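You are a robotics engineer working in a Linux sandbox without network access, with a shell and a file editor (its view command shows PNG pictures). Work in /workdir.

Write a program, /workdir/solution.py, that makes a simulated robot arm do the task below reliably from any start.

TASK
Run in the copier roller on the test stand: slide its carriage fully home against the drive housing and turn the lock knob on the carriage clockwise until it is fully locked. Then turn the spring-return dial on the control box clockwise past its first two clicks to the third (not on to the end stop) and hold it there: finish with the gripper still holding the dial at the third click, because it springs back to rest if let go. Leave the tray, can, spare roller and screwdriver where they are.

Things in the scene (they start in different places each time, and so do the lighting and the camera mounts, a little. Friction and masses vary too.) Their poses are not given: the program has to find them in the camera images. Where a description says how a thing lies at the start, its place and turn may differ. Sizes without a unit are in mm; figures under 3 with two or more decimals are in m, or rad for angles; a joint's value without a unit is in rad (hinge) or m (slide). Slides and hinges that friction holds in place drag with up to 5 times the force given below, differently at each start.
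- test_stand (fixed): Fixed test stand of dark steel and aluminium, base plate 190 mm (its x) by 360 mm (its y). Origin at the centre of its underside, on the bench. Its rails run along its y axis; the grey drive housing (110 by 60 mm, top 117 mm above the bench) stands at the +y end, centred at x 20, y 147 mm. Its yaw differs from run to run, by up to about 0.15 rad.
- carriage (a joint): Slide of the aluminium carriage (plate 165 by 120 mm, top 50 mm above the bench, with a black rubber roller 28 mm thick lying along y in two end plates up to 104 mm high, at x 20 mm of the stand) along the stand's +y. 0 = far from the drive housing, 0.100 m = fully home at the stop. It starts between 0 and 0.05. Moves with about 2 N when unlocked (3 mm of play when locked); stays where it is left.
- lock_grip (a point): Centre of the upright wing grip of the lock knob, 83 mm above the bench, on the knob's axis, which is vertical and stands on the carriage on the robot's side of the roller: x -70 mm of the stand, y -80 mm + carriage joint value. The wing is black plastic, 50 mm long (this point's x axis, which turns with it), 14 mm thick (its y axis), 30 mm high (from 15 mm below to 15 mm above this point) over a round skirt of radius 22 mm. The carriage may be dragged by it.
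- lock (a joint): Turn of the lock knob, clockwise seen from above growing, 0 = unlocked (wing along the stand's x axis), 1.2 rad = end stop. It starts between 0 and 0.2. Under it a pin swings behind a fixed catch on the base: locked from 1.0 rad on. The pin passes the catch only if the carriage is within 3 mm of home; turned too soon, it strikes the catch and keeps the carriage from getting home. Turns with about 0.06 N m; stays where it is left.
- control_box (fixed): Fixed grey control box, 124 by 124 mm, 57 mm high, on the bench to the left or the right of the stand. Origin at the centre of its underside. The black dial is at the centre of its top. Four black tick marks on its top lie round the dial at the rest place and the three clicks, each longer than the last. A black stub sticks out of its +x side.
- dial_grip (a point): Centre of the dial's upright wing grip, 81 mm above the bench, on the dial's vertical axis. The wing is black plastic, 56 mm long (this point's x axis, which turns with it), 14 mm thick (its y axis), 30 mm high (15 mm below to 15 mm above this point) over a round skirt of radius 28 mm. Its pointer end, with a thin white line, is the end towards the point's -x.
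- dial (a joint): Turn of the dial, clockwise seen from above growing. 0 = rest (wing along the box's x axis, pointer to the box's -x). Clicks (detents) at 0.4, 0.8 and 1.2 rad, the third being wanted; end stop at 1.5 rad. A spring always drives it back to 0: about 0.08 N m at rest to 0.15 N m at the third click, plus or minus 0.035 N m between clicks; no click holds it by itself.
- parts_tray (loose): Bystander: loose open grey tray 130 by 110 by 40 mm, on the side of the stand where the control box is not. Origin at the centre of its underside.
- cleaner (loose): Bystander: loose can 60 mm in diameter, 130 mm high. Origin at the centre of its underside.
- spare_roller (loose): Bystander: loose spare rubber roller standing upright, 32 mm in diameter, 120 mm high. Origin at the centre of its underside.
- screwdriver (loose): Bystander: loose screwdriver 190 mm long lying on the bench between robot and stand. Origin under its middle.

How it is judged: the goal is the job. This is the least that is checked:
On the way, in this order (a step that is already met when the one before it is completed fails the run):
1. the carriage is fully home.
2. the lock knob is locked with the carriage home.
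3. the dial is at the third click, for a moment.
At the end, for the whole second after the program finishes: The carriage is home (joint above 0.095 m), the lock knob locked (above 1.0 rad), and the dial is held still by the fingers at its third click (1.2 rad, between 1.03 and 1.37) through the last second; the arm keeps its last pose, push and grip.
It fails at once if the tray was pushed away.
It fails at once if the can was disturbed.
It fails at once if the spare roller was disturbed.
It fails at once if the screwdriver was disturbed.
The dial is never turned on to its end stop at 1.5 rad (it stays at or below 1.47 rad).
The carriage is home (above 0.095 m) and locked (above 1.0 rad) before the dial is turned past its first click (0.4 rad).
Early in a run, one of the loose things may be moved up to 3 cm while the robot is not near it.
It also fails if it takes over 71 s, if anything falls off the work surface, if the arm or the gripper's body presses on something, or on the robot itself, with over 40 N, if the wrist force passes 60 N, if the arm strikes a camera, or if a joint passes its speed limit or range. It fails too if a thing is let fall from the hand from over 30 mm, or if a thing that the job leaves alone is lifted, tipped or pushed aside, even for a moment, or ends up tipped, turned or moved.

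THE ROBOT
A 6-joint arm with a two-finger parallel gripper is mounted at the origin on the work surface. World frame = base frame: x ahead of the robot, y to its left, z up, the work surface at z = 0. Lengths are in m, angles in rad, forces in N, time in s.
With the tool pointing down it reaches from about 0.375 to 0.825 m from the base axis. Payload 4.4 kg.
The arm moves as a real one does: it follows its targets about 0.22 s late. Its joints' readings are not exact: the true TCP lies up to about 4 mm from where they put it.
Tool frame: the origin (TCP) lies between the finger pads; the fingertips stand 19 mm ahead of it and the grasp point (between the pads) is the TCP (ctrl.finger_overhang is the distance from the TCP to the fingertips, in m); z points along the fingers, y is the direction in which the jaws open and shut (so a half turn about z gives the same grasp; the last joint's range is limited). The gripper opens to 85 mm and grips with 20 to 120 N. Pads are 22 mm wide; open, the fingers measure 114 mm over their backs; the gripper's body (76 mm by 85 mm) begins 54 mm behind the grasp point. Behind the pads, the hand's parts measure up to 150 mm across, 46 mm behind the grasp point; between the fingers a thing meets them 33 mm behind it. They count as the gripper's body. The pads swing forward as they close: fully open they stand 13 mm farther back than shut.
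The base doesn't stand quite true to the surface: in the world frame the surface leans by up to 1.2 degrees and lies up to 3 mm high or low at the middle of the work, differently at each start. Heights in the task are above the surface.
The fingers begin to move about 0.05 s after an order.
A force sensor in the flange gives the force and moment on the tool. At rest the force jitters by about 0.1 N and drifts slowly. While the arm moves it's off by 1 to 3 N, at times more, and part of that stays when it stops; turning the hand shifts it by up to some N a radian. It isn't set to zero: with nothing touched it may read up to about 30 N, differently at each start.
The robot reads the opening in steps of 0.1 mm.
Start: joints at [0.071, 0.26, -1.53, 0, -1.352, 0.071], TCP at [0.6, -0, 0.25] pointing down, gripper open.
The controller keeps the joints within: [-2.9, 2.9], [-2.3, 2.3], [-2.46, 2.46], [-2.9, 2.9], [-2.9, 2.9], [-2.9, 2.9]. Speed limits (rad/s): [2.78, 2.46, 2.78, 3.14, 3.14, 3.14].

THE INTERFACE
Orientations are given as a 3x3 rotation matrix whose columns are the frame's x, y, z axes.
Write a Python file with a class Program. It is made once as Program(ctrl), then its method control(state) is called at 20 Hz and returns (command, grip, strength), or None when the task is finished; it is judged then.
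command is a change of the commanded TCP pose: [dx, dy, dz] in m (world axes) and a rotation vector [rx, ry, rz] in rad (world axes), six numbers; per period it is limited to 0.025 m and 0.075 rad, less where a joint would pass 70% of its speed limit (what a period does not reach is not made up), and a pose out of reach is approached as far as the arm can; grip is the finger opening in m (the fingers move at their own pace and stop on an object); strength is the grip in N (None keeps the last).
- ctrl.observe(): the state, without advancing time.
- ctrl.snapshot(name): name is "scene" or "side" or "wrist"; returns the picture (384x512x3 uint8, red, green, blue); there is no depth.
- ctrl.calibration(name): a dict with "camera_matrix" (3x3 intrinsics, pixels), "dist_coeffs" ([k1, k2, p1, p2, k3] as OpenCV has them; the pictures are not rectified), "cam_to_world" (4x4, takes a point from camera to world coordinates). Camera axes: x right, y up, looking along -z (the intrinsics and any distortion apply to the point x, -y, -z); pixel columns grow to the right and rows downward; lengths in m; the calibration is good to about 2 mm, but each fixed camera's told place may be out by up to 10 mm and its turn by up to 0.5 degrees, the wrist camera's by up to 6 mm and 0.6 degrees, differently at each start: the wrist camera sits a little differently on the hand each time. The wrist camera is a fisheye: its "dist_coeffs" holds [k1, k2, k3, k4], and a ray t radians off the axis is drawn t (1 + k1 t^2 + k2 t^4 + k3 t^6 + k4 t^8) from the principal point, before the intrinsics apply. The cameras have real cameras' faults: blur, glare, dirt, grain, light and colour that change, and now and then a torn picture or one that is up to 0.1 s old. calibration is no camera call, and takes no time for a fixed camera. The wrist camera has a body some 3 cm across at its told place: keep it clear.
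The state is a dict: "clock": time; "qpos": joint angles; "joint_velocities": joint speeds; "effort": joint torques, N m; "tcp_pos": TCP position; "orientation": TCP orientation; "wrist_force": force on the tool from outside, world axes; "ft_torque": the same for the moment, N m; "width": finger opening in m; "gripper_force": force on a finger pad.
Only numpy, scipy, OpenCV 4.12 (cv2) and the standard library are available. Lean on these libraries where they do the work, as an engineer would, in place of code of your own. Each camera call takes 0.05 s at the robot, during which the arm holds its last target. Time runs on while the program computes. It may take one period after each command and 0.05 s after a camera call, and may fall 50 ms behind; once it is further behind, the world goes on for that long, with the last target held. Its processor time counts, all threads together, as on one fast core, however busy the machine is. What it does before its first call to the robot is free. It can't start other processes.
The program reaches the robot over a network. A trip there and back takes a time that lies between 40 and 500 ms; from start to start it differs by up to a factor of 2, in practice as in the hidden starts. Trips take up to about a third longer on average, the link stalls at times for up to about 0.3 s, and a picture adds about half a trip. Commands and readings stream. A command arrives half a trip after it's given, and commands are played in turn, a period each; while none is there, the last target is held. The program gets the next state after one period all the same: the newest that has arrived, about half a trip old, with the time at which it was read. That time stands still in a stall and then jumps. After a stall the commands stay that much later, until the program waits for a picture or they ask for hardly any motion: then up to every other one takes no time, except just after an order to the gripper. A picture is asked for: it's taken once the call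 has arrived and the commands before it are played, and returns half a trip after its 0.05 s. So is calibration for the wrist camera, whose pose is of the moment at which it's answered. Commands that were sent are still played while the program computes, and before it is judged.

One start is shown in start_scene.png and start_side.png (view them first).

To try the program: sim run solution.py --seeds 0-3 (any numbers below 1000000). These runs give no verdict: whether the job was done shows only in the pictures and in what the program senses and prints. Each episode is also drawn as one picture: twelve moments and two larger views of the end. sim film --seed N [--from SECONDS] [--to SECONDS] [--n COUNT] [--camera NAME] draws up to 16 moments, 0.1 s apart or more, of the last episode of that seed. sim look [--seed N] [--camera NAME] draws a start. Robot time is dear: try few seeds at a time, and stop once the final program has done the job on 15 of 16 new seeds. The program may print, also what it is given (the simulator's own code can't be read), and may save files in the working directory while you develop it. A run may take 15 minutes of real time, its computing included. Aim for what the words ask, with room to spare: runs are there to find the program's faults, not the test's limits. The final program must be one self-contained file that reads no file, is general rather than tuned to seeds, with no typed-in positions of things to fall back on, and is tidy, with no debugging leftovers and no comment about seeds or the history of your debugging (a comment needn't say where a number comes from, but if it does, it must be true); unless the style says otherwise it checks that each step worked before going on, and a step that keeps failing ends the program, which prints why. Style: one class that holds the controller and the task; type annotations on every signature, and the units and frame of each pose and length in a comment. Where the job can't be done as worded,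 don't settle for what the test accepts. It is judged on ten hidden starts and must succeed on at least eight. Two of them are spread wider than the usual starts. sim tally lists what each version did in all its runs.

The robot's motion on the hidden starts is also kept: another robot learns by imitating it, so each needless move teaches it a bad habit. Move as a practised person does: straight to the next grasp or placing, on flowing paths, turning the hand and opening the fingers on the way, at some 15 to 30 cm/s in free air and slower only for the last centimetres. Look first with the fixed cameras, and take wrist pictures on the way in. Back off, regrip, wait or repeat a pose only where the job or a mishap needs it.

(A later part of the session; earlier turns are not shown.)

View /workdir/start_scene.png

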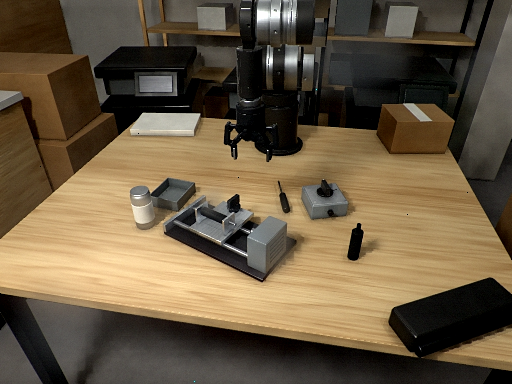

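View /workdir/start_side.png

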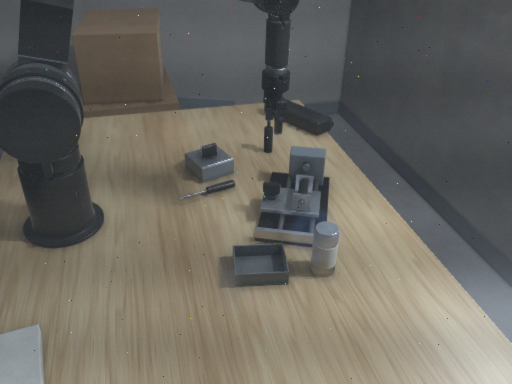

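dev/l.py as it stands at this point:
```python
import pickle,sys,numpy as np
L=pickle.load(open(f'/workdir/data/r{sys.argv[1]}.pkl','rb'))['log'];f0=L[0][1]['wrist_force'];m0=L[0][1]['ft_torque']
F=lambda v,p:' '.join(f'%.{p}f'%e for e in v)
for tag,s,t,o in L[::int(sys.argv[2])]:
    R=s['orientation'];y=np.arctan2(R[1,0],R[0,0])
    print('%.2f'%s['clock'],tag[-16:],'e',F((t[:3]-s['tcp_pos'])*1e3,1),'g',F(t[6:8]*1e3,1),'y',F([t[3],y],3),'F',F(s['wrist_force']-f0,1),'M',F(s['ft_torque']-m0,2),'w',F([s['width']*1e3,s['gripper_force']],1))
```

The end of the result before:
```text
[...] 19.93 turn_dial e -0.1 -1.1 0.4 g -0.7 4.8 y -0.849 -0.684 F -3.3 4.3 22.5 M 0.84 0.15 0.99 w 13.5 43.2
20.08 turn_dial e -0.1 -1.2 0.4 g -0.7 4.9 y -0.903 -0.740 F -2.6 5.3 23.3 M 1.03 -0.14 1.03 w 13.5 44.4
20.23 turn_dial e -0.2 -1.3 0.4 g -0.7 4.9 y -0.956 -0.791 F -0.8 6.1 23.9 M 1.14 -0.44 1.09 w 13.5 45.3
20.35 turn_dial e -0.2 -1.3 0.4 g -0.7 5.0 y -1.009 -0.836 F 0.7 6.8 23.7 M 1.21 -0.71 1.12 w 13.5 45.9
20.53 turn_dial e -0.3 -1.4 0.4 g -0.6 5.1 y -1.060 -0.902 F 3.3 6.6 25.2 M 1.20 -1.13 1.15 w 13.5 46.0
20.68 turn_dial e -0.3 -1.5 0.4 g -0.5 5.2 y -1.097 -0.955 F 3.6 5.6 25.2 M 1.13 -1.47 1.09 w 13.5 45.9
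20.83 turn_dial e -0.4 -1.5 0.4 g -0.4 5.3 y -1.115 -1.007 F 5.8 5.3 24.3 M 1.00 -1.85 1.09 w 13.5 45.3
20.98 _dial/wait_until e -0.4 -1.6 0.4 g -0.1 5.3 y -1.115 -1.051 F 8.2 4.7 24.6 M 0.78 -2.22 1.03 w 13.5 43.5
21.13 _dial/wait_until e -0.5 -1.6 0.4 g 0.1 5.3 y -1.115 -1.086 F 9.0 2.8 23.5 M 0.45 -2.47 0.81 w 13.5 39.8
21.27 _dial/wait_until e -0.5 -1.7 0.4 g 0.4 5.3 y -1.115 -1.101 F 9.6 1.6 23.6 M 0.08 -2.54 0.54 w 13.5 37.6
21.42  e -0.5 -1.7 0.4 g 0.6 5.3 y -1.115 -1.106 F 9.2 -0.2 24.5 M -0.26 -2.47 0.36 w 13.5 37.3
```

```bash
cd /workdir; python3 dev/a.py 0 1; python3 dev/l.py 0 4 | tail -n +18 | grep -v -e dial/move -e straddle -e ettle
```

```text
4 [11.2  4.1] [-2.5  2.2 -1.2 -1.9 -0.8 -7.3]
5 [11.6  0.2] [-2.5  1.1 -1.   2.4 -1.5 -8.4]
6 [11.9  0.5] [-2.5  1.2 -1.   2.1 -1.5 -8.7]
6 [11.8  0.7] [-2.5  1.2 -1.   2.2 -1.6 -8.7]
 view 2 ['stand', 'carriage', 'lock'] knob shift [ 0.5  0.7 -0. ] in hand [-25.7   0.9 165. ] slide 18.7 {'carriage': 0.6, 'stand': 0.59, 'lock': 0.68}
 view 3 ['stand', 'carriage', 'lock'] knob shift [-0. -0.  0.] in hand [-1.2  0.7 67.9] slide 18.6 {'carriage': 0.58, 'stand': 0.56, 'lock': 0.71}
 view 3 ['lock'] knob shift [-0.3 -0.  -0.6] in hand [-1.5  0.8 68.6] slide 18.6 {'lock': 0.71}
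 view 4 ['stand', 'carriage', 'lock'] knob shift [ 1.6 -0.9  0.3] in hand [ 2.4 -0.8 10.8] slide 98.8 {'carriage': 0.49, 'stand': 0.56, 'lock': 0.6}
 view 4 ['lock'] knob shift [ 1.3 -0.9  0.7] in hand [ 2.3 -0.6 10.4] slide 100.0 {'lock': 0.59}
 view 5 ['box', 'dial'] knob shift [-1.3 -1.1 -2.3] in hand [-3.6 13.4 70.5] slide 18.6 {'box': 0.53, 'dial': 0.56}
 view 5 ['dial'] knob shift [ 1.5 -0.9  3.5] in hand [-0.7 13.4 64.7] slide 18.6 {'dial': 0.68}
4 [ 3.5 12.8] [ 3.8  0.7 -0.5  1.9  2.7 -5.1]
5 [ 2.4 11.2] [ 3.7 -0.5 -0.3  4.2  2.  -6.1]
6 [ 2.5 11.4] [ 3.8 -0.5 -0.3  4.2  2.1 -6.2]
6 [ 2.4 11.5] [ 3.8 -0.5 -0.3  4.2  2.  -6.2]
 view 2 ['stand', 'carriage', 'lock'] knob shift [-0.7  1.9  0.2] in hand [-135.7  -80.   167.9] slide 35.2 {'carriage': 0.6, 'stand': 0.5, 'lock': 0.36}
 view 3 ['stand', 'carriage', 'lock'] knob shift [ 0.1  0.1 -0.1] in hand [-1.3  0.5 69.1] slide 36.3 {'carriage': 0.6, 'stand': 0.58, 'lock': 0.58}
 view 3 ['lock'] knob shift [ 0.2 -0.2  1.1] in hand [-1.2  0.8 67.9] slide 35.8 {'lock': 0.6}
 view 4 ['stand', 'carriage', 'lock'] knob shift [ 1.4 -0.3  0.8] in hand [ 2.  -0.5 10.3] slide 99.7 {'carriage': 0.51, 'stand': 0.56, 'lock': 0.52}
 view 4 ['lock'] knob shift [ 1.4 -0.4  1.7] in hand [ 2.  -0.4  9.5] slide 100.0 {'lock': 0.54}
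 view 5 ['box', 'dial'] knob shift [-0.6 -0.2 -1.2] in hand [-0.2 12.9 72.9] slide 35.8 {'box': 0.6, 'dial': 0.6}
 view 5 ['dial'] knob shift [1.7 0.  3.9] in hand [ 2.1 12.8 67.8] slide 35.8 {'dial': 0.65}
5.21 /slide_home/move e -14.2 44.0 3.2 g 0.0 -0.1 y 0.191 0.162 F 1.0 -5.2 4.1 M -0.89 -0.44 -0.03 w 14.6 2.4
5.42 /slide_home/move e -14.7 45.9 3.5 g 0.0 -0.2 y 0.202 0.172 F 0.3 -4.8 -5.4 M -0.87 -0.35 -0.04 w 14.6 2.5
5.62 /slide_home/move e -9.8 33.3 3.3 g 0.0 -0.2 y 0.206 0.184 F -0.1 -4.7 -5.7 M -0.88 -0.28 -0.05 w 14.6 2.5
5.83 _lock/slide_home e -2.9 14.6 2.7 g 0.0 -0.3 y 0.206 0.196 F -1.9 -5.5 -6.0 M -0.96 0.14 -0.07 w 14.6 2.7
6.02 _lock/slide_home e 0.2 5.5 1.7 g 0.2 -0.3 y 0.206 0.204 F -3.0 -4.2 -11.7 M -0.92 0.28 -0.12 w 14.6 5.3
6.21 _lock/slide_home e 0.7 4.2 1.8 g 0.7 -0.2 y 0.206 0.204 F -4.7 -6.1 -3.1 M -1.14 0.68 -0.15 w 14.6 6.1
6.41 _lock/slide_home e 0.7 4.0 1.9 g 1.1 -0.1 y 0.206 0.204 F -5.8 -6.5 4.0 M -1.21 0.91 -0.17 w 14.6 6.4
6.62 _lock/slide_home e 0.8 3.6 1.8 g 1.5 -0.1 y 0.206 0.204 F -7.7 -6.8 0.0 M -1.28 1.17 -0.13 w 14.6 6.1
6.81 _lock/slide_home e 0.8 3.3 1.9 g 1.8 -0.1 y 0.206 0.203 F -10.3 -7.7 1.4 M -1.44 1.62 -0.17 w 14.6 6.2
7.02 _lock/slide_home e 0.8 3.2 1.9 g 1.9 -0.1 y 0.206 0.203 F -12.9 -8.4 3.5 M -1.64 2.06 -0.18 w 14.6 6.4
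7.21 _lock/slide_home e 0.6 3.4 1.9 g 2.0 -0.3 y 0.206 0.203 F -13.0 -12.9 4.4 M -2.50 2.05 -0.22 w 14.6 6.8
7.42 me_and_lock/move e 0.8 2.7 1.9 g 1.7 -0.5 y 0.168 0.202 F -12.8 -17.0 5.0 M -3.23 2.02 -0.22 w 14.6 7.8
7.58 me_and_lock/move e 0.9 2.6 1.9 g 1.3 -0.8 y -0.004 0.202 F -11.9 -18.8 5.4 M -3.58 1.97 -0.25 w 14.6 8.6
7.81 me_and_lock/move e 0.8 2.6 1.9 g 1.0 -1.0 y -0.213 0.171 F -8.0 -12.3 3.7 M -2.33 1.31 -0.16 w 14.6 5.5
8.03 me_and_lock/move e 0.5 2.5 1.9 g 0.9 -1.2 y -0.423 0.027 F -3.2 -11.8 3.0 M -2.24 0.51 0.20 w 14.6 9.4
8.21 me_and_lock/move e 0.5 2.2 1.9 g 0.8 -1.2 y -0.632 -0.150 F -1.6 -4.9 3.6 M -0.85 0.19 0.23 w 14.6 9.6
8.41 me_and_lock/move e 0.5 1.8 1.9 g 0.8 -1.1 y -0.825 -0.356 F 5.5 -0.7 1.6 M 0.11 -0.83 0.25 w 14.6 10.0
8.61 me_and_lock/move e 0.3 1.4 1.8 g 0.8 -0.9 y -0.893 -0.565 F 8.6 2.9 1.1 M 1.04 -1.25 0.27 w 14.6 10.8
8.81 _lock/wait_until e 0.1 1.1 1.8 g 0.9 -0.5 y -0.894 -0.753 F 12.9 5.8 1.3 M 1.57 -1.86 0.31 w 14.6 11.5
9.01 lease/wait_until e 0.0 0.0 0.0 g 0.0 0.0 y -0.894 -0.859 F 13.5 5.0 2.3 M 1.59 -1.98 0.32 w 14.6 11.7
9.19 lease/wait_until e -0.0 -0.0 -0.0 g 0.0 0.0 y -0.894 -0.888 F 15.8 5.4 2.0 M 1.72 -2.34 0.31 w 14.6 11.9
13.89 grasp_dial/close e 0.2 -0.2 -1.3 g 0.0 0.0 y 0.086 0.086 F -1.2 1.2 0.2 M 0.03 0.01 -0.01 w 40.0 0.0
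14.10 grasp_dial/close e -0.6 0.3 -1.3 g 0.0 0.0 y 0.086 0.086 F -1.6 0.9 0.5 M -0.00 0.04 -0.01 w 40.0 0.0
14.30 grasp_dial/close e -0.7 0.4 -1.3 g 0.0 0.0 y 0.086 0.086 F -1.4 0.9 0.3 M 0.02 0.04 0.01 w 17.6 0.0
14.47 grasp_dial/close e -0.7 0.4 -1.3 g 0.0 0.0 y 0.086 0.086 F -1.4 0.6 0.3 M 0.00 0.04 -0.00 w 16.7 0.0
14.69 grasp_dial/close e -0.7 0.4 -1.2 g 0.0 0.0 y 0.086 0.086 F -1.4 0.6 0.4 M 0.00 0.02 0.00 w 15.4 0.0
14.89 grasp_dial/close e -0.1 0.2 -0.7 g 0.0 -0.1 y 0.086 0.086 F -3.1 -8.4 7.0 M -1.59 0.48 0.05 w 14.3 4.1
15.09 turn_dial e -0.1 0.5 -0.7 g 0.0 -0.1 y 0.072 0.085 F 0.9 -2.6 10.9 M -0.50 -0.34 0.08 w 13.6 24.5
15.28 turn_dial e -0.1 0.5 -0.7 g 0.0 -0.1 y 0.032 0.085 F 0.6 -2.5 13.1 M -0.44 -0.26 0.07 w 13.5 34.7
15.49 turn_dial e -0.1 0.5 -0.7 g 0.0 -0.1 y -0.027 0.080 F 0.1 -2.4 13.3 M -0.41 -0.25 0.25 w 13.5 34.8
15.68 turn_dial e -0.1 0.4 -0.7 g 0.0 -0.1 y -0.098 0.050 F 1.9 -0.6 13.5 M -0.16 -0.27 0.51 w 13.5 35.8
15.89 turn_dial e -0.1 0.4 -0.7 g 0.0 -0.1 y -0.170 -0.003 F 0.8 1.6 14.7 M 0.27 -0.21 0.76 w 13.5 39.2
16.09 turn_dial e -0.1 0.4 -0.7 g 0.0 -0.1 y -0.242 -0.069 F 1.3 4.5 16.1 M 0.82 -0.22 0.94 w 13.5 42.6
16.30 turn_dial e -0.1 0.4 -0.7 g 0.0 -0.0 y -0.314 -0.143 F 1.9 6.5 16.8 M 1.44 -0.27 1.00 w 13.5 43.9
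16.46 turn_dial e -0.1 0.3 -0.7 g 0.0 0.2 y -0.386 -0.200 F 3.2 9.3 17.9 M 1.96 -0.38 0.99 w 13.5 43.9
16.69 turn_dial e -0.1 0.3 -0.7 g 0.0 0.5 y -0.458 -0.282 F 3.1 13.3 18.2 M 2.65 -0.53 0.96 w 13.5 43.5
16.88 turn_dial e -0.1 0.3 -0.7 g 0.0 1.0 y -0.528 -0.345 F 5.8 15.1 19.6 M 3.18 -0.71 0.99 w 13.5 43.9
17.09 turn_dial e -0.1 0.3 -0.7 g 0.1 1.6 y -0.584 -0.421 F 6.6 18.6 20.7 M 3.78 -0.90 1.06 w 13.5 45.3
17.27 turn_dial e -0.1 0.2 -0.7 g 0.1 2.3 y -0.629 -0.483 F 7.8 19.5 19.9 M 4.13 -1.09 1.04 w 13.5 45.4
17.49 turn_dial e -0.2 0.0 -0.7 g 0.2 2.8 y -0.672 -0.553 F 4.7 10.5 21.7 M 2.47 -0.41 0.94 w 13.5 43.0
17.65 turn_dial e -0.3 -0.1 -0.7 g 0.2 3.1 y -0.717 -0.593 F 3.2 6.5 22.5 M 1.64 -0.09 0.81 w 13.5 40.5
17.89 turn_dial e -0.3 -0.2 -0.7 g 0.2 3.2 y -0.766 -0.647 F 3.2 3.7 24.3 M 0.98 0.10 0.71 w 13.5 38.8
18.09 turn_dial e -0.4 -0.3 -0.6 g 0.2 3.2 y -0.821 -0.691 F 1.6 -0.9 26.7 M 0.26 0.35 0.73 w 13.5 38.9
18.29 turn_dial e -0.4 -0.4 -0.6 g 0.2 3.2 y -0.881 -0.738 F 2.1 -4.3 27.1 M -0.33 0.47 0.77 w 13.5 39.8
18.48 turn_dial e -0.4 -0.4 -0.6 g 0.2 3.2 y -0.945 -0.788 F 3.4 -2.8 27.3 M 0.04 0.17 0.85 w 13.5 41.1
18.70 turn_dial e -0.5 -0.5 -0.6 g 0.2 3.2 y -1.012 -0.850 F 5.2 -1.2 26.8 M 0.40 -0.21 0.94 w 13.5 42.7
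18.90 turn_dial e -0.5 -0.5 -0.6 g 0.2 3.2 y -1.077 -0.913 F 7.0 -2.5 27.5 M 0.21 -0.39 1.02 w 13.5 43.9
19.07 turn_dial e -0.5 -0.6 -0.6 g 0.2 3.2 y -1.111 -0.970 F 7.7 -3.3 27.7 M 0.19 -0.65 1.03 w 13.5 44.1
19.29 _dial/wait_until e -0.6 -0.6 -0.6 g 0.2 3.2 y -1.114 -1.041 F 10.1 -1.3 26.8 M 0.55 -1.16 0.98 w 13.5 43.6
19.50 _dial/wait_until e -0.6 -0.6 -0.6 g 0.4 3.3 y -1.114 -1.088 F 13.4 0.0 26.5 M 0.80 -1.66 0.73 w 13.5 39.3
19.70 _dial/wait_until e -0.6 -0.7 -0.6 g 0.6 3.3 y -1.114 -1.105 F 12.7 -4.4 27.7 M -0.05 -1.50 0.38 w 13.5 36.9
```

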